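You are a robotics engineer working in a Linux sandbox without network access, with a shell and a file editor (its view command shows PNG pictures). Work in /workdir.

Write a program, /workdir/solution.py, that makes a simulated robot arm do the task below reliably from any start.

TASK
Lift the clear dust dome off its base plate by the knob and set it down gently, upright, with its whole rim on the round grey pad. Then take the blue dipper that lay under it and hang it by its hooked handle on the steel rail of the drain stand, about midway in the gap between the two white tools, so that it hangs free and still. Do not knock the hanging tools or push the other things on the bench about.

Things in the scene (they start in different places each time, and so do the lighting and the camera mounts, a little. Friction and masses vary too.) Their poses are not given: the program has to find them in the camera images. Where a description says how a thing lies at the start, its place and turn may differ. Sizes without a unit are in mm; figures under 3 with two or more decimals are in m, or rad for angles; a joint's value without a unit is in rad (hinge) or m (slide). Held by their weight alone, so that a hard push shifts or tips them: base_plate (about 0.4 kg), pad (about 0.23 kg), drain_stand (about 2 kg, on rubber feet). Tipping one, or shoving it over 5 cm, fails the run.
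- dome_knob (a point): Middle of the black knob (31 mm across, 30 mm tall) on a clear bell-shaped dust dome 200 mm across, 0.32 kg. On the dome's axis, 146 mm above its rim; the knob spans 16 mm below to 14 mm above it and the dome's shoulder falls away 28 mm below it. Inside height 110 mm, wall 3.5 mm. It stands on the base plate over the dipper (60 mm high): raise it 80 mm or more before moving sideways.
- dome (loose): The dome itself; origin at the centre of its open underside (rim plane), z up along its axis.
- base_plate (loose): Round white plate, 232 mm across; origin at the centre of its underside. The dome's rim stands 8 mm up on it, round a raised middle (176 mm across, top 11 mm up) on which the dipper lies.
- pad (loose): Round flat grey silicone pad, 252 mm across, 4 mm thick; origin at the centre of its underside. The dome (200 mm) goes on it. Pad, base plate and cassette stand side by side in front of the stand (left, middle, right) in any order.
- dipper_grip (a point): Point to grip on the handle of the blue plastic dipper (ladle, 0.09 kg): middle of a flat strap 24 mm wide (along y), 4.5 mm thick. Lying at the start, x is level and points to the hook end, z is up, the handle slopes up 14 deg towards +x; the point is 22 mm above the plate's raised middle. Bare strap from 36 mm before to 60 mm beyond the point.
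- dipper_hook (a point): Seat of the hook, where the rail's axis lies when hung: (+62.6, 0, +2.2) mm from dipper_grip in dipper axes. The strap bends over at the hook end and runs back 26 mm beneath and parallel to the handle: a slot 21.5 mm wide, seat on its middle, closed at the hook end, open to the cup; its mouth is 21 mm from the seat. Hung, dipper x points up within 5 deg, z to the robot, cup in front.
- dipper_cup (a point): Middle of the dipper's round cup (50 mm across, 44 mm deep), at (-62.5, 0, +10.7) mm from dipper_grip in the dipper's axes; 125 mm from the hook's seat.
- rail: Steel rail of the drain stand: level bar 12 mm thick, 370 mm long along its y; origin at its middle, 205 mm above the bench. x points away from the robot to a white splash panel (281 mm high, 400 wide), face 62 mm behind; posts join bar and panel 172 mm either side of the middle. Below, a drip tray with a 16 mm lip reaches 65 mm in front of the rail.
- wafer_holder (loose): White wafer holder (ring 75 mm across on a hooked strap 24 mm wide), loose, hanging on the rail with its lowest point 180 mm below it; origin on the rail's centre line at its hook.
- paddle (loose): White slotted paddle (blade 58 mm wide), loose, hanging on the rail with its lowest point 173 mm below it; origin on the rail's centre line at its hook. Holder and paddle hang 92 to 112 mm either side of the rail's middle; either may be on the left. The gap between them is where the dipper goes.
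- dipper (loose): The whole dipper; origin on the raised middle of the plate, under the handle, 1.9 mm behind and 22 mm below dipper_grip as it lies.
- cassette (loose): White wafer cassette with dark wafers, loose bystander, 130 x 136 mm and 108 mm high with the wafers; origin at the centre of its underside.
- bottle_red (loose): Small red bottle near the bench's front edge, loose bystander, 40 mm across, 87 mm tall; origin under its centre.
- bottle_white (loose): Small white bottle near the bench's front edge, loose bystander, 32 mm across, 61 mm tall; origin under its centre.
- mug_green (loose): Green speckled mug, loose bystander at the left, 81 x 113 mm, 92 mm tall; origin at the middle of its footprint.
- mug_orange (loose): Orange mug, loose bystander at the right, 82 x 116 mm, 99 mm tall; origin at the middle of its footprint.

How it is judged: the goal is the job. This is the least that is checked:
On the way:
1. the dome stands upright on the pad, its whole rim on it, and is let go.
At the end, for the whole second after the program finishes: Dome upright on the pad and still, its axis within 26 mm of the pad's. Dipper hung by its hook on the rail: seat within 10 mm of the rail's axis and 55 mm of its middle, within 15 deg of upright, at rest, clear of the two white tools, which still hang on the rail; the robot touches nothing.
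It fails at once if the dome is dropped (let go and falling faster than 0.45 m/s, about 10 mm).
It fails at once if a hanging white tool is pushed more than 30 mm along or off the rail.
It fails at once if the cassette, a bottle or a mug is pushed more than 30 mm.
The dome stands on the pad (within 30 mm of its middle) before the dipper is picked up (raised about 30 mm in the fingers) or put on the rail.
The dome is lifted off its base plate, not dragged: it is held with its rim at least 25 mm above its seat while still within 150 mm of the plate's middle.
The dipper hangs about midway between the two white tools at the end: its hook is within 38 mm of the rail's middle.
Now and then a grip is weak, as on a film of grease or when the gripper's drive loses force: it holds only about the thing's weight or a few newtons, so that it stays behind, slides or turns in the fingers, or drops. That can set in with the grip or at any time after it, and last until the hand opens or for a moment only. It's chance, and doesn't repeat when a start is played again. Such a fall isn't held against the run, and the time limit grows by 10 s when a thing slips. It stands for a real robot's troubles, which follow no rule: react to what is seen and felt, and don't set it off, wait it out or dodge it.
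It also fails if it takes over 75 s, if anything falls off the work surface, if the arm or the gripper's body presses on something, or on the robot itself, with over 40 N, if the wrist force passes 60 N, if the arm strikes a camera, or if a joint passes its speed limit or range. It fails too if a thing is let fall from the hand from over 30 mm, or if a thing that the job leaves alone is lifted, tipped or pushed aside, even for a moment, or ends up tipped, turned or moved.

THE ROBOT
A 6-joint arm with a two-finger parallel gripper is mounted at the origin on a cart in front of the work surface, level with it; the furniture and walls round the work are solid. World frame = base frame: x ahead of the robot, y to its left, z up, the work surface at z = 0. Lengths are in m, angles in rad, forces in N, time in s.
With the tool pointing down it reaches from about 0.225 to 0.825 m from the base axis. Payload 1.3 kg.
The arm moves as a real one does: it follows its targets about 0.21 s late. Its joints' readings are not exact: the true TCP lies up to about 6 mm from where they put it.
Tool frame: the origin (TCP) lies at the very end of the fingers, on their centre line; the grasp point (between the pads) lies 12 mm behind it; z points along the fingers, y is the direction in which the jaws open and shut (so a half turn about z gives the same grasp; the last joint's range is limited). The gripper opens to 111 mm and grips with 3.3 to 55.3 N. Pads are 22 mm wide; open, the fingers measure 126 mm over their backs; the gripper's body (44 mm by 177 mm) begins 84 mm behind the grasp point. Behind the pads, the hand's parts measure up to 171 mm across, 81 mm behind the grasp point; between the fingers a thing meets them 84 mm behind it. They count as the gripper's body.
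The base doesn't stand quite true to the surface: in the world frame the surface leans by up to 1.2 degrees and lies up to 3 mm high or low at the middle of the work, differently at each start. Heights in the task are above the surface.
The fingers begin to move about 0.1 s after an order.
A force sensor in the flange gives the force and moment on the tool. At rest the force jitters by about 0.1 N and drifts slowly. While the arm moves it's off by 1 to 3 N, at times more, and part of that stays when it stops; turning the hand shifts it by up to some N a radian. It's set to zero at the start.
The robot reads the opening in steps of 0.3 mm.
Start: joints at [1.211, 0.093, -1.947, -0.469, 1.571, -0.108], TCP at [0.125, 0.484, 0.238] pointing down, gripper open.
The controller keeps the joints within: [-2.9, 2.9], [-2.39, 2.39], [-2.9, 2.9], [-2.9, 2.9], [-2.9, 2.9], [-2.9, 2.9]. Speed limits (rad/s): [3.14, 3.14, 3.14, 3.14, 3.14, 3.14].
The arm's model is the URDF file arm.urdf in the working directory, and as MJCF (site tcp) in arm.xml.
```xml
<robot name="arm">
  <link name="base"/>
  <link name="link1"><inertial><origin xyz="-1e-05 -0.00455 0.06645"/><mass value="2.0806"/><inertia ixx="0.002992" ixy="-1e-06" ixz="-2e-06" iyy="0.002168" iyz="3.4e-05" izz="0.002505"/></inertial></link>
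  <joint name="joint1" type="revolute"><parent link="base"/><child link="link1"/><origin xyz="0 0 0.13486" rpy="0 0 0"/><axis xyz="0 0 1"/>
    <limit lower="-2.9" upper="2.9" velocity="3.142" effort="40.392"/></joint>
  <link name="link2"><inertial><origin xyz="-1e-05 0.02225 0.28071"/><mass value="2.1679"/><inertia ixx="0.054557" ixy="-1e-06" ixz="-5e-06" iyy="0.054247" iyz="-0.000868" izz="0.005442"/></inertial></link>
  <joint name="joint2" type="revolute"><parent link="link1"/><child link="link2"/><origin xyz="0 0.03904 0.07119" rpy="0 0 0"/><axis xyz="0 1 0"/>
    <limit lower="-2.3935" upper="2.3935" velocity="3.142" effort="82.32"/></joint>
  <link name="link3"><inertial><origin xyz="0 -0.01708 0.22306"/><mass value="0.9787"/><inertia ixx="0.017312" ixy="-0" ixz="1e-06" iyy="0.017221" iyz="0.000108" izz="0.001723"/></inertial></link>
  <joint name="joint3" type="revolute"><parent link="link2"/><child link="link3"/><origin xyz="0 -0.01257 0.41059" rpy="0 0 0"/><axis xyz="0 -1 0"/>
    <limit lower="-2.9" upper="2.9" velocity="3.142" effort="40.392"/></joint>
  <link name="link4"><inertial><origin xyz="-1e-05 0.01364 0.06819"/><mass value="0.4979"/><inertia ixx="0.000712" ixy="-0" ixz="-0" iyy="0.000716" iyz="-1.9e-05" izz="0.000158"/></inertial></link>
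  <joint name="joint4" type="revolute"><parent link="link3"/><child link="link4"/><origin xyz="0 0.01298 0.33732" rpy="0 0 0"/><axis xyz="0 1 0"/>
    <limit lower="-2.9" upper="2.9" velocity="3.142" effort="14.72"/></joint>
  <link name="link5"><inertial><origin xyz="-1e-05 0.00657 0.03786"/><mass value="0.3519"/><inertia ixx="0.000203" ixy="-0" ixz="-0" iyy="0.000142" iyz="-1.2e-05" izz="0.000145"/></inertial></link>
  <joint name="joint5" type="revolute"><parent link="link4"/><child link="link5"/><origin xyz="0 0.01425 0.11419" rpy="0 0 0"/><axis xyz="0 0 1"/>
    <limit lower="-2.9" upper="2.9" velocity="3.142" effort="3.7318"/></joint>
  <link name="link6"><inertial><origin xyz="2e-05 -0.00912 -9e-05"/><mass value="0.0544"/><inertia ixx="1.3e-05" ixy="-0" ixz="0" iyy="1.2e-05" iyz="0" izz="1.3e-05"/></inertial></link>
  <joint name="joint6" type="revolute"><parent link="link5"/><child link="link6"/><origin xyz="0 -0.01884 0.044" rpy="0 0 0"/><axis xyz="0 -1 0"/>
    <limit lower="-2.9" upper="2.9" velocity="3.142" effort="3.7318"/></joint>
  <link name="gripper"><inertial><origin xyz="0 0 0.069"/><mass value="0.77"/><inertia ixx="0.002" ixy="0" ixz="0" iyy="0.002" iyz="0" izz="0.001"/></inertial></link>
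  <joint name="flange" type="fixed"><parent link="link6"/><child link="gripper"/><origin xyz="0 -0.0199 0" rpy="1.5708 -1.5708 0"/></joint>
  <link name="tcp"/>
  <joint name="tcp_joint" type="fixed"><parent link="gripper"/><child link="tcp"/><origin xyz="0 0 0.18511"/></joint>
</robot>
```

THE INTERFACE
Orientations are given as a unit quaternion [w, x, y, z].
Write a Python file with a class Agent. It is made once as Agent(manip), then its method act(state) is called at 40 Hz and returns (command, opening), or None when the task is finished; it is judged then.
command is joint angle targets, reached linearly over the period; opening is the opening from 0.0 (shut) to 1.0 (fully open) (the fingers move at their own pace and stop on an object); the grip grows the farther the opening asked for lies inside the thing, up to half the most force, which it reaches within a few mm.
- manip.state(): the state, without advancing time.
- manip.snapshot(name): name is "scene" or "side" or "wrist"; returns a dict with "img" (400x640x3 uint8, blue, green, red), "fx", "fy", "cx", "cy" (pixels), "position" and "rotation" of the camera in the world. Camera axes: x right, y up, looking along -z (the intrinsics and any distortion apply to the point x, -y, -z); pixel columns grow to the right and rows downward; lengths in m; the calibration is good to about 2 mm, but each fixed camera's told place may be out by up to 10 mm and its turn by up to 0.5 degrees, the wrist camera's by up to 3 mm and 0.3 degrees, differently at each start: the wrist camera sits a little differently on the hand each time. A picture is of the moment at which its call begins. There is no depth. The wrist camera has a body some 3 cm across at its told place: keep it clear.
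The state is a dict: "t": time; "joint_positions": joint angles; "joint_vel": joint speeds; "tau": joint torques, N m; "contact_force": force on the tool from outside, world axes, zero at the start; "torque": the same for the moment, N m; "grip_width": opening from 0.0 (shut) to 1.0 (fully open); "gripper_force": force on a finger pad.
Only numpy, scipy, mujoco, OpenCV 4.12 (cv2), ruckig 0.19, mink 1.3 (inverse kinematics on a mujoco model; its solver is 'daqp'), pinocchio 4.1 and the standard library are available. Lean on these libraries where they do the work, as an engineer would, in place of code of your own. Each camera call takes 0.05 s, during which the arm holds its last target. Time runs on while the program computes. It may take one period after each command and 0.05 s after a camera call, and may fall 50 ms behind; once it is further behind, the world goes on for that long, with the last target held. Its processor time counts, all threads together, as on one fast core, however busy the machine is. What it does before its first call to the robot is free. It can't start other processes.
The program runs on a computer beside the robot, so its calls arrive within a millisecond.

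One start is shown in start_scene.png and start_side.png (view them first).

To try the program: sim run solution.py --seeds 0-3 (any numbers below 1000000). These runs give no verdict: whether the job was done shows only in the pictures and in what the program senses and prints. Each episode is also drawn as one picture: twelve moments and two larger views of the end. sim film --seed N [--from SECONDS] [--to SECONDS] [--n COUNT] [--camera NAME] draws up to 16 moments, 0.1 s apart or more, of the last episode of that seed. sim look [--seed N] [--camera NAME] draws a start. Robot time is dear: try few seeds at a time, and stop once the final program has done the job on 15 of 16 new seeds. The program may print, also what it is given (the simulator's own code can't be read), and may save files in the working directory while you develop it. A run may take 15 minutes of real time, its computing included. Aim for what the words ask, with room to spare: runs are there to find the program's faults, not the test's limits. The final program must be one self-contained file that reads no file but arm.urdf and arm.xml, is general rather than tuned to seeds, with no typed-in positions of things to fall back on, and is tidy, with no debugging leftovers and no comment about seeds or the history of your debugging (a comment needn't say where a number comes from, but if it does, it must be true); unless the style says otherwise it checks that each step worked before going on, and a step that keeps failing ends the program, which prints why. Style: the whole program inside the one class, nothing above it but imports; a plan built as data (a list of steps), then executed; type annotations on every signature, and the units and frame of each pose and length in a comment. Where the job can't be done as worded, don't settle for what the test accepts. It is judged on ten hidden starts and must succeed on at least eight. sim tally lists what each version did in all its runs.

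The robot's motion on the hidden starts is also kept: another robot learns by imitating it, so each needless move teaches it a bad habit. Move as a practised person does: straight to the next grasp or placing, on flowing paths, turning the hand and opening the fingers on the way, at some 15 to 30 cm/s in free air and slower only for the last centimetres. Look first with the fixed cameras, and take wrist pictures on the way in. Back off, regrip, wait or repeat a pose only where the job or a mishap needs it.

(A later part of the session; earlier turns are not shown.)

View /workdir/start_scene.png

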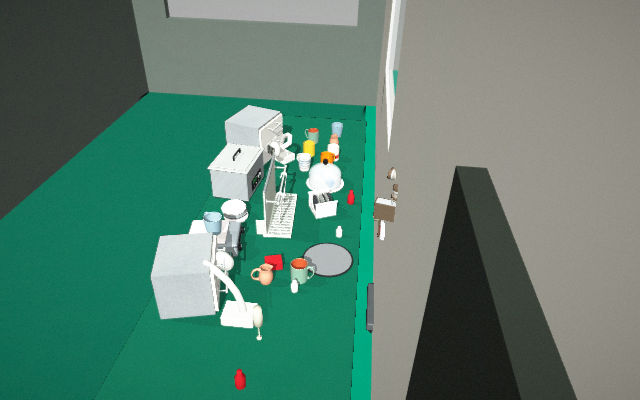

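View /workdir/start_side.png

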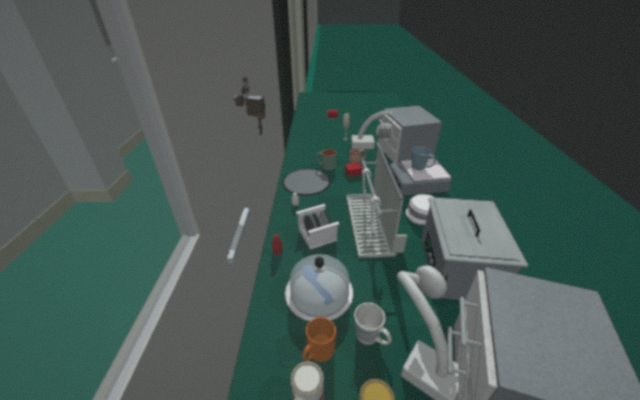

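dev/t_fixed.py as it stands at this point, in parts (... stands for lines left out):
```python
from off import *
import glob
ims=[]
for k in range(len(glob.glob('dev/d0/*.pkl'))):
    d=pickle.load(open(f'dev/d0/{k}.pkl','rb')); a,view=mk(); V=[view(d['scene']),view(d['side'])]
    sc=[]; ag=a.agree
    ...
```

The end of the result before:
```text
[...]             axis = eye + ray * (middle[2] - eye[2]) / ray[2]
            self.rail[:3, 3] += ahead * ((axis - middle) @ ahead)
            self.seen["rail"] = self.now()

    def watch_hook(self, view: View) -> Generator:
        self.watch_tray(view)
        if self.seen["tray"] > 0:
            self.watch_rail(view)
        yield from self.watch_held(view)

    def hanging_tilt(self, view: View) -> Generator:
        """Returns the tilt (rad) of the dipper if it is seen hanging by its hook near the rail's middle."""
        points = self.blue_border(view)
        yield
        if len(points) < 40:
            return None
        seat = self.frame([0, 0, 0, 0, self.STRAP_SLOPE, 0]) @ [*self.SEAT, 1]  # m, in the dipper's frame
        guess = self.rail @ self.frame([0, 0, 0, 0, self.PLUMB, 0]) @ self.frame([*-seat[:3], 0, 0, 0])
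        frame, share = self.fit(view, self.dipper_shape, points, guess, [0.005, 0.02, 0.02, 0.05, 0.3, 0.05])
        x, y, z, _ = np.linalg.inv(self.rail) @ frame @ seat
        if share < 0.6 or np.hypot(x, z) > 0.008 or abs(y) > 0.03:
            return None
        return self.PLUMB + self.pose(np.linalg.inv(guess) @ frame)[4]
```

```bash
cd /workdir/dev; sed -i 's/step, reach = 0.0005, 80 /step, reach = 0.0005, 100 /' ../solution.py; python3 rep.py 090103 12 17.5 >/dev/null; grep -n "    def \|# ----" ../solution.py | sed -n '18,70p'
```

View /workdir/dev/o.png

```text
252:        def ready() -> bool:
262:    def let_hang(self) -> Generator:
268:    def check_hanging(self) -> Generator:
283:    # ---- Mending ----
285:    def mend_dome(self) -> Generator:
291:    def mend_hook(self) -> Generator:
299:    def mend_dipper(self) -> Generator:
310:    def lay_down(self) -> Generator:
328:    def find_dipper(self) -> Generator:
331:    # ---- Hooking geometry ----
333:    def hook_pose(self, point: tuple[float, float, float]) -> np.ndarray:
339:    def plumb_pose(self) -> np.ndarray:
345:    def rail_in_handle(self) -> np.ndarray:
349:    def can_hook(self) -> bool:
356:    def choose_hang_tilt(self) -> None:
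372:    # ---- Motion ----
374:    def now(self) -> float:
378:    def frame(pose: Any) -> np.ndarray:
385:    def pose(frame: np.ndarray) -> np.ndarray:
388:    def hand_at(self, joints: np.ndarray) -> np.ndarray:
392:    def hand(self) -> np.ndarray:
396:    def solve(self, pose: np.ndarray, joints: np.ndarray, rounds: int = 2) -> np.ndarray:
404:    def stroke(self, goal: np.ndarray, speed: float) -> None:
419:    def remaining(self, time: float) -> np.ndarray:
424:    def halt(self, at_hand: bool = False) -> None:
429:    def travel(self, aim: Callable[[], np.ndarray], speed: float, blend: float,
454:    def pause(self, seconds: float) -> Generator:
459:    def bump_guard(self, limit: float) -> Callable[[], bool]:
463:        def guard() -> bool:
471:    def close_on(self, what: str, width: float) -> Generator:
480:    def check_grip(self, what: str, width: float) -> bool:
486:    def has_dipper(self) -> bool:
489:    def holding_dipper(self) -> bool:
492:    def ease_grip(self) -> Generator:
501:    def let_go(self) -> Generator:
510:    # ---- Pictures ----
512:    def snapshot(self, name: str) -> View:
522:    def picture(self) -> Generator:
529:    def ensure_seen(self, thing: str, watch: Callable[[View], Generator]) -> Generator:
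538:    def project(view: View, points: np.ndarray) -> np.ndarray:
543:    def rectify(view: View, image: np.ndarray, centre: np.ndarray, down: Any, right: Any,
555:    def bench_green(image: np.ndarray) -> np.ndarray:
560:    # ---- Finding things from afar ----
565:    def top_view(self, view: View, image: np.ndarray, centre: np.ndarray, half: tuple[int, int]) -> np.ndarray:
568:    def green_slopes(self, view: View, centre: np.ndarray, half: tuple[int, int]) -> list[np.ndarray]:
573:    def outline_votes(self, slopes: list[np.ndarray], points: np.ndarray, normals: np.ndarray) -> np.ndarray:
584:    def pad_outline(self) -> tuple[np.ndarray, np.ndarray]:
589:    def agree(self, maps: list[np.ndarray], centre: np.ndarray) -> tuple[np.ndarray, float]:
601:    def find_knob(self, views: list[View]) -> np.ndarray:
618:    def find_pad(self, views: list[View]) -> np.ndarray:
629:    def find_stand(self, views: list[View]) -> np.ndarray:
637:        def match(yaw: float) -> tuple[float, float, np.ndarray]:
647:    # ---- Measuring things from the wrist ----
```

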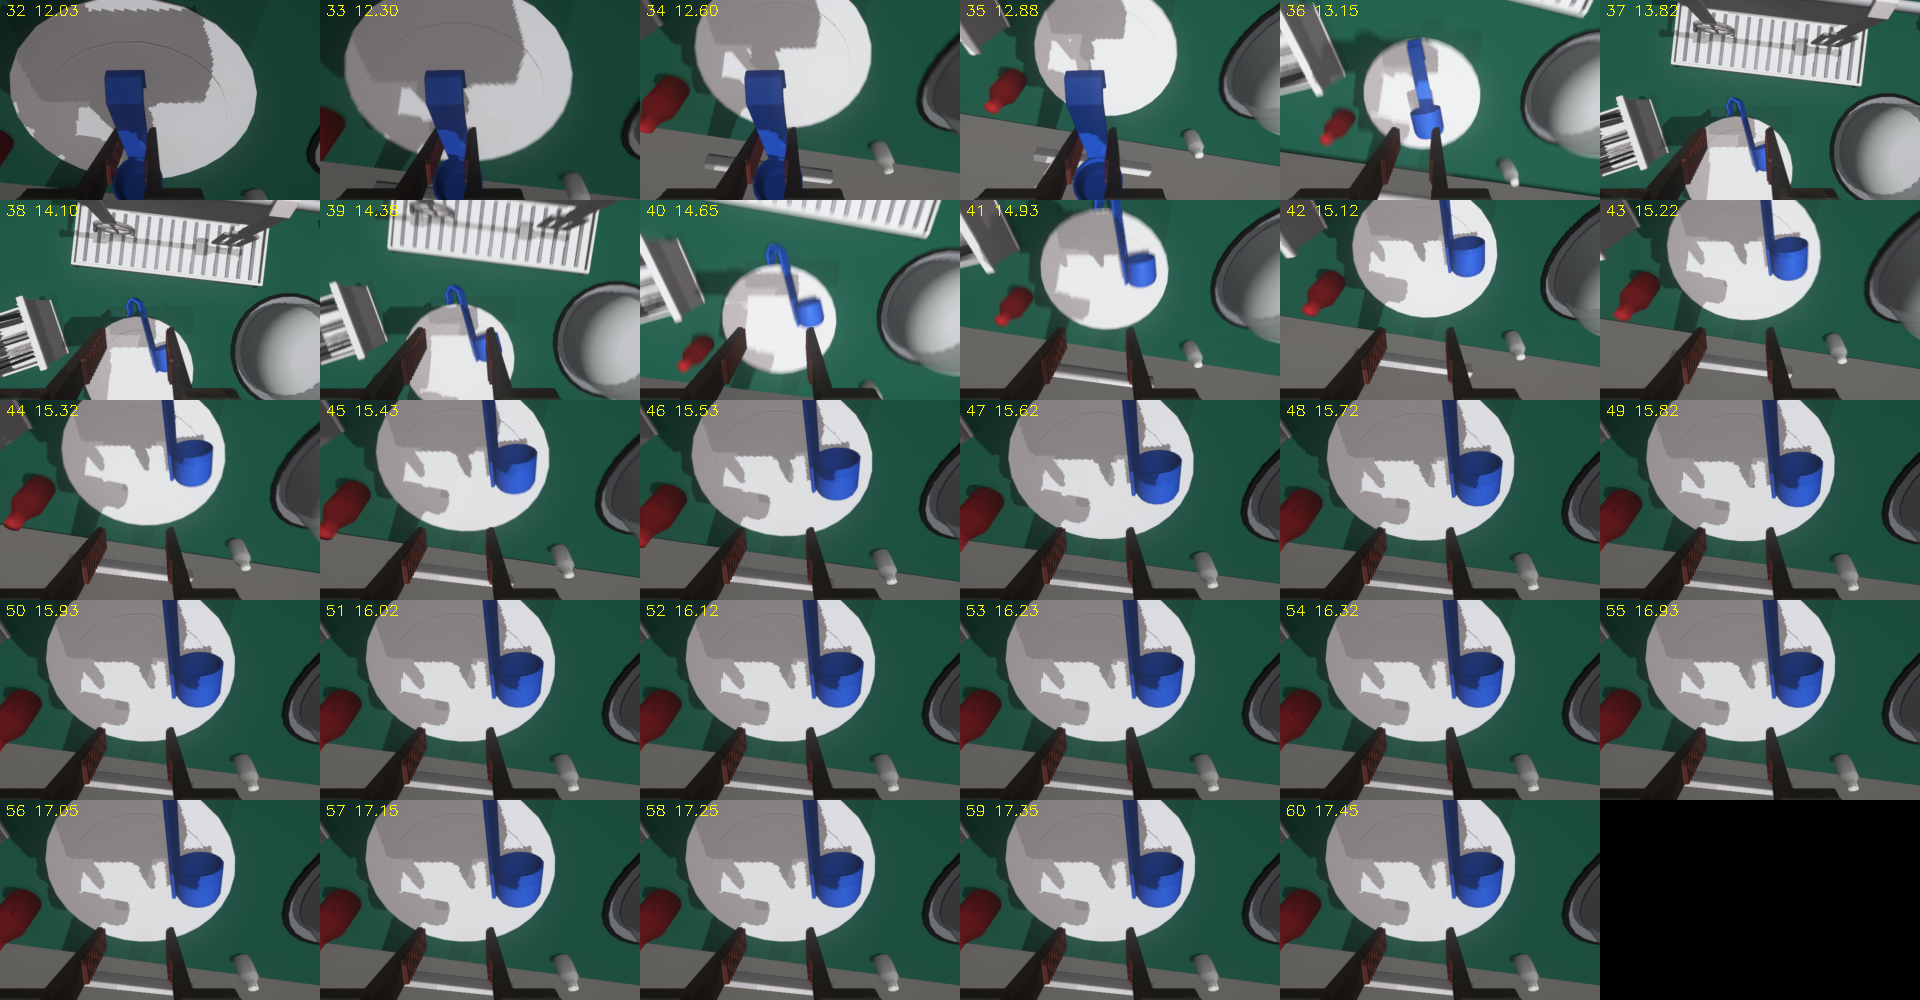

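```bash
cd /workdir/dev; python3 - <<'E'
from ed import *
between("        self.plan = [","        self.program =",'''        self.plan = [
            self.Step("survey", self.survey),
            self.Step("grip dome", self.grip_dome, self.mend_knob),
            self.Step("set dome on pad", self.set_dome, self.mend_dome),
            self.Step("check dome", self.check_dome, self.mend_knob),
            self.Step("grip dipper", self.grip_dipper, self.mend_lying),
            self.Step("carry dipper", self.carry_dipper, self.mend_carry),
            self.Step("hook dipper", self.hook_dipper, self.mend_hook),
            self.Step("let dipper hang", self.let_hang, self.mend_hang),
            self.Step("check dipper", self.check_dipper, self.mend_lying),
        ]
''')
between("    def set_dome(","    # ---- Hooking geometry",'''    def set_dome(self) -> Generator:
        start = self.goal.copy()
        yaw = np.arctan2(self.pad[1], self.pad[0])
        rest, doubt = self.knob_on_pad()
        lift = self.CARRY_HEIGHT if np.linalg.norm(self.pad[:2] - start[:2]) > 0.05 else 0.04  # m
        self.dome_moved, self.knob_depths = True, []

        def rim_at(height: float) -> np.ndarray:
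            """Hand pose with the dome's rim a height (m) over the pad."""
            slid = self.knob_depths[0] - self.knob_depths[-1] if self.knob_depths else 0.0
            return np.r_[self.pad[:2], rest + height + slid - self.KNOB_BITE, yaw, 0, 0]

        def lifted() -> np.ndarray:
            return np.r_[start[:2], rim_at(lift)[2], start[3:]]

        def holding() -> bool:
            self.knob = np.r_[self.hand()[:2, 3], rest]
            return self.check_grip("dome", self.KNOB_WIDTH)

        yield from self.travel(lifted, self.FAST, 0.4 * lift, self.watch_carry, holding)
        yield from self.travel(lambda: rim_at(lift), self.FAST, 0.06, self.watch_carry, holding)
        loaded = np.median(self.forces, axis=0)[2]  # N, with the dome's weight

        def landed() -> bool:
            return holding() or self.forces[-1][2] - loaded > 6.5

        if not (yield from self.travel(lambda: rim_at(doubt + 0.003), 0.2, 0.005, self.watch_carry, landed)):
            yield from self.travel(lambda: rim_at(-doubt - 0.004), 0.025, 0.0, guard=landed)
        self.halt(at_hand=True)
        yield from self.let_go()

    def check_dome(self) -> Generator:
        """Lifts the hand off the knob and sees that the dome stands well inside the pad."""
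        rest, doubt = self.knob_on_pad()
        yield from self.rise(rest + 0.07, 0.05)
        self.seen["knob"] = -np.inf
        yield from self.ensure_seen("knob", self.watch_knob)
        miss = np.linalg.norm(self.knob[:2] - self.pad[:2])
        if miss > 0.016 or abs(self.knob[2] - rest) > doubt + 0.008:
            raise self.Mishap(f"the dome does not stand right on the pad ({miss * 1000:.0f} mm off its middle)")

    def grip_dipper(self) -> Generator:
        def above(height: float) -> Callable[[], np.ndarray]:
            return lambda: self.strap_grasp(self.grasp_tilt) + [0, 0, height, 0, 0, 0]

        self.opening = self.OPEN
        if np.linalg.norm((above(0)() - self.goal)[[0, 1, 3]] * [1, 1, 0.1]) > 0.03:
            yield from self.travel(above(0.17), self.FAST, 0.06, self.watch_dipper)
        yield from self.travel(above(0.07), 0.22, 0.05, self.watch_dipper)
        yield from self.ensure_seen("dipper", self.watch_dipper)
        yield from self.travel(above(0.025), 0.15, 0.02, self.watch_dipper)
        yield from self.travel(above(0.002), 0.06, 0.0, self.watch_dipper, self.bump_guard(8.0))
        yield from self.close_on("strap", self.STRAP_WIDTH)
        self.held = np.linalg.inv(self.hand()) @ self.dipper

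    def carry_dipper(self) -> Generator:
        def over_rail() -> np.ndarray:
            return self.hook_pose(self.BEHIND) + [-0.02, 0, 0.07, 0, 0, 0]

        self.choose_hang_tilt()
        yield from self.rise(self.plate[2] + 0.21, 0.07, self.watch_held, self.check_hookable)
        yield from self.travel(over_rail, self.FAST, 0.045, self.watch_hook, self.check_hookable)
        for thing in ("rail", "dipper"):
            yield from self.ensure_seen(thing, self.watch_hook)

    def hook_dipper(self) -> Generator:
        yield from self.travel(lambda: self.hook_pose(self.BEHIND), 0.16, 0.025, self.watch_hook, self.check_hookable)
        check_force = self.bump_guard(5.0)

        def guard() -> bool:
            return self.check_hookable() or check_force()

        yield from self.travel(lambda: self.hook_pose(self.MOUTH), 0.08, 0.003, self.watch_hook, guard)
        yield from self.travel(lambda: self.hook_pose(self.SEAT), 0.06, 0.014, guard=guard)

    def let_hang(self) -> Generator:
        """With the grip eased, lets the rail turn the dipper plumb in the fingers; then lets go."""
        yield from self.ease_grip()
        yield from self.travel(self.plumb_pose, 0.06, 0.0, guard=self.bump_guard(6.0))
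        yield from self.let_go()

    def check_dipper(self) -> Generator:
        """Draws the hand back and watches until the dipper hangs still."""
        away = self.pose(self.frame(self.plumb_pose()) @ self.shift([0, 0, 0.07]))
        yield from self.travel(lambda: away, 0.15, 0.003)
        tilts: list[float] = []
        deadline = self.now() + 6.0
        while len(tilts) < 4 or np.ptp(tilts[-4:]) > 0.008:
            tilt = yield from self.hanging_tilt((yield from self.picture()))
            if tilt is None:
                raise self.Mishap("the dipper is not on the rail")
            if self.now() > deadline:
                raise self.Mishap("the dipper keeps swinging")
            tilts.append(tilt)
            yield from self.pause(0.05)

    # ---- Mending ----

    def mend_knob(self) -> Generator:
        """Opens the hand, and asks the fixed cameras again if the wrist camera has lost the knob."""
        yield from self.let_go()
        if self.now() - self.seen["knob"] > 3.0:
            yield from self.rise(self.plate[2] + 0.25, 0.03)
            self.knob = self.find_knob([self.snapshot("scene"), self.snapshot("side")])
        return "grip dome"

    def mend_dome(self) -> Generator:
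        """Opens the hand and lets the slipped dome come to rest."""
        self.opening = self.OPEN
        self.seen["knob"] = -np.inf
        yield from self.pause(0.4)
        return "check dome" if np.linalg.norm(self.knob[:2] - self.pad[:2]) < 0.05 else "grip dome"

    def mend_carry(self) -> Generator:
        if self.has_dipper():
            yield from self.lay_down()
        return (yield from self.mend_lying())

    def mend_hook(self) -> Generator:
        """Backs the hand off the rail the way it came."""
        if not self.has_dipper():
            self.opening = self.OPEN
        if self.rail_in_handle()[2] > self.BEHIND[2] + 0.02:
            yield from self.travel(lambda: self.hook_pose(self.MOUTH), 0.08, 0.004)
            yield from self.travel(lambda: self.hook_pose(self.BEHIND), 0.08, 0.004)
        return "carry dipper" if self.has_dipper() else (yield from self.mend_lying())

    def mend_hang(self) -> Generator:
        """The hook is on the rail but the dipper will not turn in the fingers: lets it swing plumb."""
        yield from self.let_go()
        return "check dipper"

    def mend_lying(self) -> Generator:
        """Finds the loose dipper and, if its strap cannot be gripped as it lies, moves it to the plate."""
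        self.opening = self.OPEN
        self.seen["dipper"] = -np.inf
        yield from self.pause(0.5)
        view = yield from self.picture()
        if self.seen["rail"] > 0 and (yield from self.hanging_tilt(view)) is not None:
            return "check dipper"
        yield from self.watch_dipper(view)
        for _ in range(3):
            if self.now() - self.seen["dipper"] > 0.5:
                yield from self.find_dipper()
            for tilt in (self.GRASP_TILT, self.GRASP_TILT / 2):
                if self.is_upright() and self.has_room(self.strap_grasp(tilt)):
                    self.grasp_tilt = tilt
                    return "grip dipper"
            yield from self.fetch_by_cup()
        raise self.Mishap("the dipper will not lie upright")

    def lay_down(self) -> Generator:
        """Stands the held dipper's cup on the plate and, with the grip eased, folds the handle down."""
        slope = max(self.pose(self.held)[4] + self.GRASP_TILT, 0.0)  # rad, of the dipper at touchdown
        lying = self.frame([*self.plate[:2], self.plate[2] + self.LYING_HEIGHT + 0.002, self.goal[3], 0, 0])
        standing = lying @ self.shift(self.HEEL) @ self.tilted(slope) @ self.shift(-np.array(self.HEEL))
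        touch, flat = (self.pose(dipper @ np.linalg.inv(self.held)) for dipper in (standing, lying))
        flat[3:] = touch[3:]

        def holding() -> bool:
            return self.check_grip("dipper", self.STRAP_WIDTH)

        if np.linalg.norm((self.goal - touch)[:2]) > 0.07:
            yield from self.rise(self.plate[2] + 0.26, 0.04, guard=holding)
            yield from self.travel(lambda: np.r_[touch[:2], self.plate[2] + 0.26, touch[3:]], self.FAST, 0.04, guard=holding)
        yield from self.travel(lambda: touch + [0, 0, 0.015, 0, 0, 0], 0.2, 0.005, guard=holding)
        yield from self.ease_grip()
        yield from self.travel(lambda: touch, 0.05, 0.003)
        yield from self.travel(lambda: flat, 0.06, 0.0, guard=self.touch_guard(8.0))
        self.halt(at_hand=True)
        yield from self.let_go()
        self.dipper = lying
        yield from self.rise(lying[2, 3] + 0.06, 0.01)

    def find_dipper(self) -> Generator:
        """Moves over the biggest blue thing on the bench and measures it, however it has rolled."""
        height = self.plate[2] + 0.26  # m, z of the hand: above the dome and the rail
        yield from self.rise(height, 0.03)
        views = [self.snapshot(name) for name in ("side", "scene", "wrist")]
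        area, spot = max((self.blue_patch(view) for view in views), key=lambda patch: patch[0])
        if area < 0.0005:
            raise self.Mishap("cannot find the dipper")
        spot[0] = min(spot[0], self.rail[0, 3] - 0.04)
        yield from self.travel(lambda: np.r_[spot[:2], height, np.arctan2(spot[1], spot[0]), 0, 0], self.FAST, 0.0)
        yield from self.watch_fallen((yield from self.picture()))

    def fetch_by_cup(self) -> Generator:
        """Takes the dipper by the cup's base and rim and lays it on the plate, rolling it towards upright."""
        def cup() -> np.ndarray:
            return self.dipper @ self.tilted(self.STRAP_SLOPE) @ self.shift(self.CUP)

        roll = self.pose(cup())[5]
        lean = min(abs(roll) / 2, np.radians(28))  # rad, of the hand at the pick
        # The camera's side of the handle, the hand's lean, and the roll that this grasp can undo.
        options = [(-np.sign(roll), lean, np.clip(roll, -1.45, 1.45)), (1, 0.0, 0.0), (-1, 0.0, 0.0)]
        for side, lean, undone in options:
            in_cup = self.frame([0, 0, 0, 0, 0, -roll]) @ self.frame([0, 0, 0, side * np.pi / 2, -lean, 0]) @ self.shift([0, 0, 0.005])
            if self.has_room(self.pose(cup() @ in_cup)):
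                break
        else:
            raise self.Mishap("the dipper lies where the hand cannot get at it")

        def above(height: float) -> Callable[[], np.ndarray]:
            return lambda: self.pose(cup() @ in_cup) + [0, 0, height, 0, 0, 0]

        self.opening = self.CUP_DEPTH + 0.028
        yield from self.travel(above(0.22), self.FAST, 0.04)
        yield from self.travel(above(0.03), 0.2, 0.02, self.watch_dipper)
        yield from self.travel(above(0.0), 0.05, 0.0, guard=self.bump_guard(6.0))
        yield from self.close_on("cup", self.CUP_DEPTH)

        heading, left = np.arctan2(self.plate[1], self.plate[0]), roll - undone
        laid = self.frame([*self.plate, heading, 0, 0]) @ self.frame([-0.045, 0, 0.048, 0, self.STRAP_SLOPE * max(np.cos(left), 0), left])
        place = self.pose(laid @ in_cup)

        def holding() -> bool:
            return self.check_grip("dipper", self.CUP_DEPTH)

        yield from self.rise(place[2] + 0.17, 0.04, guard=holding)
        yield from self.travel(lambda: place + [0, 0, 0.17, 0, 0, 0], self.FAST, 0.03, guard=holding)
        yield from self.travel(lambda: place + [0, 0, 0.015, 0, 0, 0], 0.2, 0.005, guard=holding)
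        yield from self.travel(lambda: place - [0, 0, 0.004, 0, 0, 0], 0.03, 0.0, guard=self.touch_guard(4.0))
        self.halt(at_hand=True)
        yield from self.let_go()

    # ---- Grasping geometry ----

    def knob_on_pad(self) -> tuple[float, float]:
        """The z (m) of the knob with the dome on the pad, and the doubt in it (m) from the bench's slope."""
        return (self.plate[2] + self.PAD_HEIGHT + self.KNOB_HEIGHT,
                0.005 + self.BENCH_SLOPE * np.linalg.norm(self.pad[:2] - self.plate[:2]))

    def strap_grasp(self, tilt: float) -> np.ndarray:
        """Hand pose at dipper_grip with a tilt (rad), the camera over the hook."""
        return np.r_[self.pose(self.dipper)[:4], tilt, 0]

    def is_upright(self) -> bool:
        return self.dipper[2, 2] > 0.96

    def has_room(self, pose: np.ndarray) -> bool:
        """Whether the hand can turn to a pose and come down to it past the dome and the stand."""
        # In m, in the hand frame: the camera, the wrist, the fingers, the edges of the gripper's body.
        hull = [(0.085, -0.019, 0.14), (0, 0, 0.21), (0, 0, 0.26), (0, 0.04, 0), (0, -0.04, 0)]
        hull += [(x, y, z) for x in (-0.022, 0.022) for y in (-0.088, 0, 0.088) for z in (0.084, 0.17)]
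        points = self.frame(pose) @ np.c_[hull, np.ones(len(hull))].T
        ahead, along, over_rail, _ = np.linalg.inv(self.rail) @ points
        off_axis, over_knob = np.hypot(*(points[:2].T - self.knob[:2]).T), points[2] - self.knob[2]
        at_stand = (ahead > -0.033) & (np.abs(along) < 0.22) & (over_rail < np.where(ahead > 0.03, 0.11, 0.04))
        at_dome = (off_axis < 0.115) & (over_knob < np.where(off_axis < 0.05, 0.04, -0.02))
        return abs(pose[3] - np.arctan2(pose[1], pose[0])) < 2.6 and not (at_stand | at_dome).any()

''')
between("    def hook_pose(","    def choose_hang_tilt",'''    def hook_pose(self, point: tuple[float, float, float]) -> np.ndarray:
        """Hand pose that puts a point of the handle frame (m) on the middle of the rail."""
        tilt = min(self.hang_tilt + self.pose(self.held)[4], self.PLUMB)
        return self.pose(self.hooked(point, tilt) @ np.linalg.inv(self.held))

    def hooked(self, point: tuple[float, float, float], tilt: float) -> np.ndarray:
        """The dipper's frame at a tilt (rad), with a point of the handle frame (m) on the middle of the rail."""
        return self.rail @ self.tilted(tilt + self.STRAP_SLOPE) @ self.shift(-np.array(point)) @ self.tilted(-self.STRAP_SLOPE)

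    def plumb_pose(self) -> np.ndarray:
        """Hand pose, turned as on seating the hook, with the gripped spot swung plumb round the rail."""
        plumb = self.hooked(self.SEAT, self.PLUMB) @ np.linalg.inv(self.held)
        return np.r_[plumb[:3, 3], self.hook_pose(self.SEAT)[3:]]

    def rail_in_handle(self) -> np.ndarray:
        """The middle of the rail (m) in the handle frame of the held dipper."""
        return (np.linalg.inv(self.hand() @ self.held @ self.tilted(self.STRAP_SLOPE)) @ self.rail)[:3, 3]

    def check_hookable(self) -> bool:
        """A guard that fails unless the dipper is so held that the rail can pass the fingers into the slot."""
        x, _, z, _ = self.held @ self.tilted(self.STRAP_SLOPE) @ [*self.MOUTH, 1]  # m, in the hand frame
        room = np.hypot(max(x - self.PAD_HALF, 0), max(-z - self.TIP, 0)) - self.RAIL_RADIUS
        self.check_grip("dipper", self.STRAP_WIDTH)
        if room < 0.002 or not 0.1 < self.held_tilt() < 1.05:
            raise self.Mishap("the dipper has shifted too far in the fingers")
        return False

    def held_tilt(self) -> float:
        """The dipper's tilt (rad) in the hand frame, which may pass a right angle."""
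        return float(np.arctan2(self.held[2, 0], self.held[0, 0]))

''')
import ed
ed.s=ed.s.replace("self.pose(self.held)[4]","self.held_tilt()")
rep("    @staticmethod\n    def pose(",'''    def shift(self, offset: Any) -> np.ndarray:
        return self.frame([*offset, 0, 0, 0])

    def tilted(self, tilt: float) -> np.ndarray:
        return self.frame([0, 0, 0, 0, tilt, 0])

    @staticmethod
    def pose(''')
between("    def pause(","    def close_on(",'''    def rise(self, z: float, blend: float, watch: Callable[[View], Generator] | None = None,
             guard: Callable[[], bool] = lambda: False) -> Generator:
        """Travels straight up to z (m), if the hand is below it."""
        top = np.r_[self.goal[:2], max(self.goal[2], z), self.goal[3:]]
        yield from self.travel(lambda: top, self.FAST, blend, watch, guard)

    def pause(self, seconds: float) -> Generator:
        end = self.now() + seconds
        while self.now() < end:
            yield

    def touch_guard(self, limit: float) -> Callable[[], bool]:
        """A guard that is true once the wrist force departs by limit (N) from its present level."""
        level = np.median(self.forces, axis=0)
        return lambda: min(np.linalg.norm(self.forces[-n] - level) for n in (1, 2)) > limit

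    def bump_guard(self, limit: float) -> Callable[[], bool]:
        """A guard that fails on such a touch."""
        touched = self.touch_guard(limit)

        def guard() -> bool:
            if touched():
                self.halt(at_hand=True)
                raise self.Mishap("the hand met something on its way")
            return False

        return guard

''')
between("    def has_dipper(","    def ease_grip(",'''    def has_dipper(self) -> bool:
        """Whether the fingers are shut on the strap."""
        return self.opening < self.OPEN and abs(self.state["grip_width"] * self.STROKE - self.STRAP_WIDTH) < 0.006

''')
between("    def let_go(","    # ---- Pictures",'''    def let_go(self) -> Generator:
        """Opens the fingers and waits until they are clear of what they held."""
        if self.opening < self.OPEN:
            clear = self.state["grip_width"] * self.STROKE + 0.005  # m
            self.opening = max(self.OPEN, clear + 0.02)
            deadline = self.now() + 1.0
            while self.state["grip_width"] * self.STROKE < clear:
                if self.now() > deadline:
                    raise self.Mishap("the fingers do not open")
                yield

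''')
between("    def blue_border(","        level = tint",'''    @staticmethod
    def dipper_blue(image: np.ndarray) -> np.ndarray:
        """1 where the dipper's blue shows, 0 elsewhere."""
        blue, green, red = cv2.split(image.astype(np.float32))
        return ((blue - green > np.maximum(11, 0.2 * blue)) & (red < 0.7 * blue)).astype(np.uint8)

    def blue_patch(self, view: View) -> tuple[float, np.ndarray]:
        """The area (m^2) and middle (m) of the biggest blue patch on the bench in front of the stand's panel."""
        centre = np.r_[self.REACH_MIDDLE, self.plate[2] + 0.025]
        blue = self.top_view(view, self.dipper_blue(view.image).astype(np.float32), centre, self.REACH_CELLS) > 0.5
        _, _, boxes, middles = cv2.connectedComponentsWithStats(blue.astype(np.uint8))
        patches = [(box[cv2.CC_STAT_AREA] * self.CELL ** 2, centre + np.r_[(middle[::-1] - self.REACH_CELLS) * self.CELL, 0])
                   for box, middle in zip(boxes[1:], middles[1:])]
        return max((patch for patch in patches if patch[1][0] < self.rail[0, 3] + 0.06),
                   key=lambda patch: patch[0], default=(0.0, centre))

    def blue_border(self, view: View) -> np.ndarray:
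        """Points (pixels) on the dipper's silhouette, except where the fingers hide it."""
        image = cv2.GaussianBlur(view.image.astype(np.float32), (5, 5), 0.8)
        blue, green, red = cv2.split(image)
        sure, tint, box = self.dipper_blue(image), blue - green, np.ones((5, 5))
''')
between("            if len(points) > 50:\n                level","    def tray_edge(",'''            if len(points) > 50:
                if self.is_upright():
                    guess, spread = self.frame([*self.pose(self.dipper)[:4], 0, 0]), [0.02, 0.02, 0.005, 0.3, 0.01, 0.01]
                else:
                    guess, spread = self.dipper, [0.01] * 3 + [0.05] * 3
                frame, share = self.fit(view, self.dipper_shape, points, guess, spread)
                if share > 0.75:
                    self.dipper, self.seen["dipper"] = frame, self.now()

    def watch_fallen(self, view: View) -> Generator:
        """Measures a dipper that lies either way round along its blue patch, on any of its sides."""
        points = self.blue_border(view)
        if len(points) < 50:
            raise self.Mishap("cannot see the fallen dipper")
        eye, z = view.camera[:3, 3], self.plate[2] + 0.03  # m, z about the cup's axis
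        rays = np.c_[points, np.ones(len(points))] @ np.linalg.inv(view.lens).T @ view.camera[:3, :3].T
        outline = (eye + rays * (z - eye[2]) / rays[:, 2:])[:, :2]
        middle, (width, length), angle = cv2.minAreaRect(outline.astype(np.float32))
        axis = np.radians(angle + 90 * (length > width))
        fits = []
        for yaw in (axis, axis + np.pi):
            for roll, slope in ((0, self.STRAP_SLOPE), (np.pi / 2, -0.1), (-np.pi / 2, -0.1), (np.pi, -0.3)):
                handle = self.frame([*middle, z, yaw, slope, roll]) @ self.shift([0.003, 0, -0.012])
                fits.append(self.fit(view, self.dipper_shape, points, handle @ self.tilted(-self.STRAP_SLOPE), [0.015] * 3 + [0.3] * 3))
                yield
        frame, share = max(fits, key=lambda found: found[1])
        if share < 0.8:
            raise self.Mishap("cannot make out how the dipper has fallen")
        self.dipper, self.seen["dipper"] = frame, self.now()

    def watch_held(self, view: View) -> Generator:
        """Measures how the dipper sits in the fingers; if not as before, tries it swung down about the pads."""
        points = self.blue_border(view)
        for swing in (0.0, 0.35, 0.7, 1.05, -0.35) if len(points) > 30 else ():
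            yield
            guess = view.hand @ self.tilted(swing) @ self.held
            frame, share = self.fit(view, self.dipper_shape, points, guess, [0.01, 0.004, 0.01, 0.02, 0.3, 0.02])
            held = np.linalg.inv(view.hand) @ frame
            off_strap = np.linalg.inv(held @ self.tilted(self.STRAP_SLOPE))[1:3, 3]  # m, of the grasp point
            if share > 0.8 and np.linalg.norm(off_strap) < 0.018:
                self.held, self.seen["dipper"] = held, self.now()
                return

''')
between("        seat = self.frame([0, 0, 0, 0, self.STRAP_SLOPE, 0]) @ [*self.SEAT","        if share < 0.6",'''        guess = self.hooked(self.SEAT, self.PLUMB)
        frame, share = self.fit(view, self.dipper_shape, points, guess, [0.005, 0.02, 0.02, 0.05, 0.3, 0.05])
        x, y, z, _ = np.linalg.inv(self.rail) @ frame @ self.tilted(self.STRAP_SLOPE) @ [*self.SEAT, 1]  # m, rail's frame
''')
rep("part @ self.frame([0, 0, 0, 0, self.STRAP_SLOPE, 0])[:3, :3].T","part @ self.tilted(self.STRAP_SLOPE)[:3, :3].T")
rep("parts.append(cup[:, ::-1] + [0, 0, 0.0257])","parts.append(cup[:, ::-1] + [0, 0, self.CUP[2]])")
rep("self.frame([*place, 0, 0, 0])","self.shift(place)")
rep("above(-0.002)","above(-self.KNOB_BITE)")
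rep("    SEAT_HEIGHT =","    KNOB_BITE = 0.002  # m by which the grasp point lies below the knob's middle\n    SEAT_HEIGHT =")
rep("    HEEL =","    CUP, CUP_DEPTH = (-0.059, 0.0, 0.0257), 0.042  # m: its middle in the handle frame; from base to rim\n    HEEL =")
rep("        self.hang_tilt = 0.0","        self.grasp_tilt = self.GRASP_TILT  # rad, of the hand at the lying dipper\n        self.hang_tilt = 0.0")
save()
E
cat > a.py <<'E'
from off import *
import glob
d=load(glob.glob('dev/logs/090103*.pkl')[0]); a,view=mk(); e=d['log'][-1]['est']
for k in('plate','rail','knob'): setattr(a,k,e[k])
for i in (37,39,40):
    v=view(d['pics'][i]); print(a.blue_patch(v))
    try: run(a.watch_fallen(v)); print(a.pose(a.dipper@a.tilted(a.STRAP_SLOPE)@a.shift(a.CUP)))
    except Exception as x: print(repr(x))
for fn in glob.glob('dev/d0/*.pkl'):
    q=pickle.load(open(fn,'rb')); print([round(a.blue_patch(view(q[n]))[0]*1e4,1) for n in('side','scene')],end=' ')
E
python3 a.py; (cat inj_drop.py; echo "DELAY=1.0") > inj.py; ./go.sh 15 dev/inj.py
```

```text
(np.float64(0.00328), array([0.5192, 0.0175, 0.0216]))
[ 0.4819 -0.0233  0.0318  0.364  -0.0304  1.2702]
(np.float64(0.003424), array([0.518 , 0.0193, 0.0216]))
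[ 0.479  -0.0224  0.0329  0.3733 -0.0145  1.1858]
(np.float64(0.005104), array([0.5053, 0.0056, 0.0216]))
[ 0.4756 -0.021   0.0295  0.37    0.1036  1.1179]
[0.0, 0.0] [0.0, np.float64(0.5)] [0.0, 0.0] [0.0, 0.0] [0.0, 0.0] [0.0, 0.0] [0.0, 0.0] [0.0, 0.0] [0.0, 0.0] [0.0, 0.0] [0.0, 0.0] [0.0, 0.0] [0.0, 0.0] [0.0, 0.0] [0.0, 0.0] [0.0, 0.0] [0.0, 0.0] [0.0, 0.0] seed 15: ran (35.23 s, 0.13 s of it while the program computed)
  peaks (forces smoothed over 0.04 s; joint_speed as a share of its limit): {'wrist_N': 7.81, 'joint_speed': 0.61}
  printed:
    log 090550_77144
    13.3 s, carry dipper: the dipper slipped from the fingers
    Done after 33.9 s.
    survey@0.0 grip dome@0.3 set dome on pad@3.9 check dome@8.0 grip dipper@8.5 carry dipper@11.7 grip dipper@25.9 carry dipper@28.0 hook dipper@30.0 let dipper hang@31.7 check dipper@32.6
seed 15 drawn, picture: /workdir/pics/film_36_15.png
1 run
```

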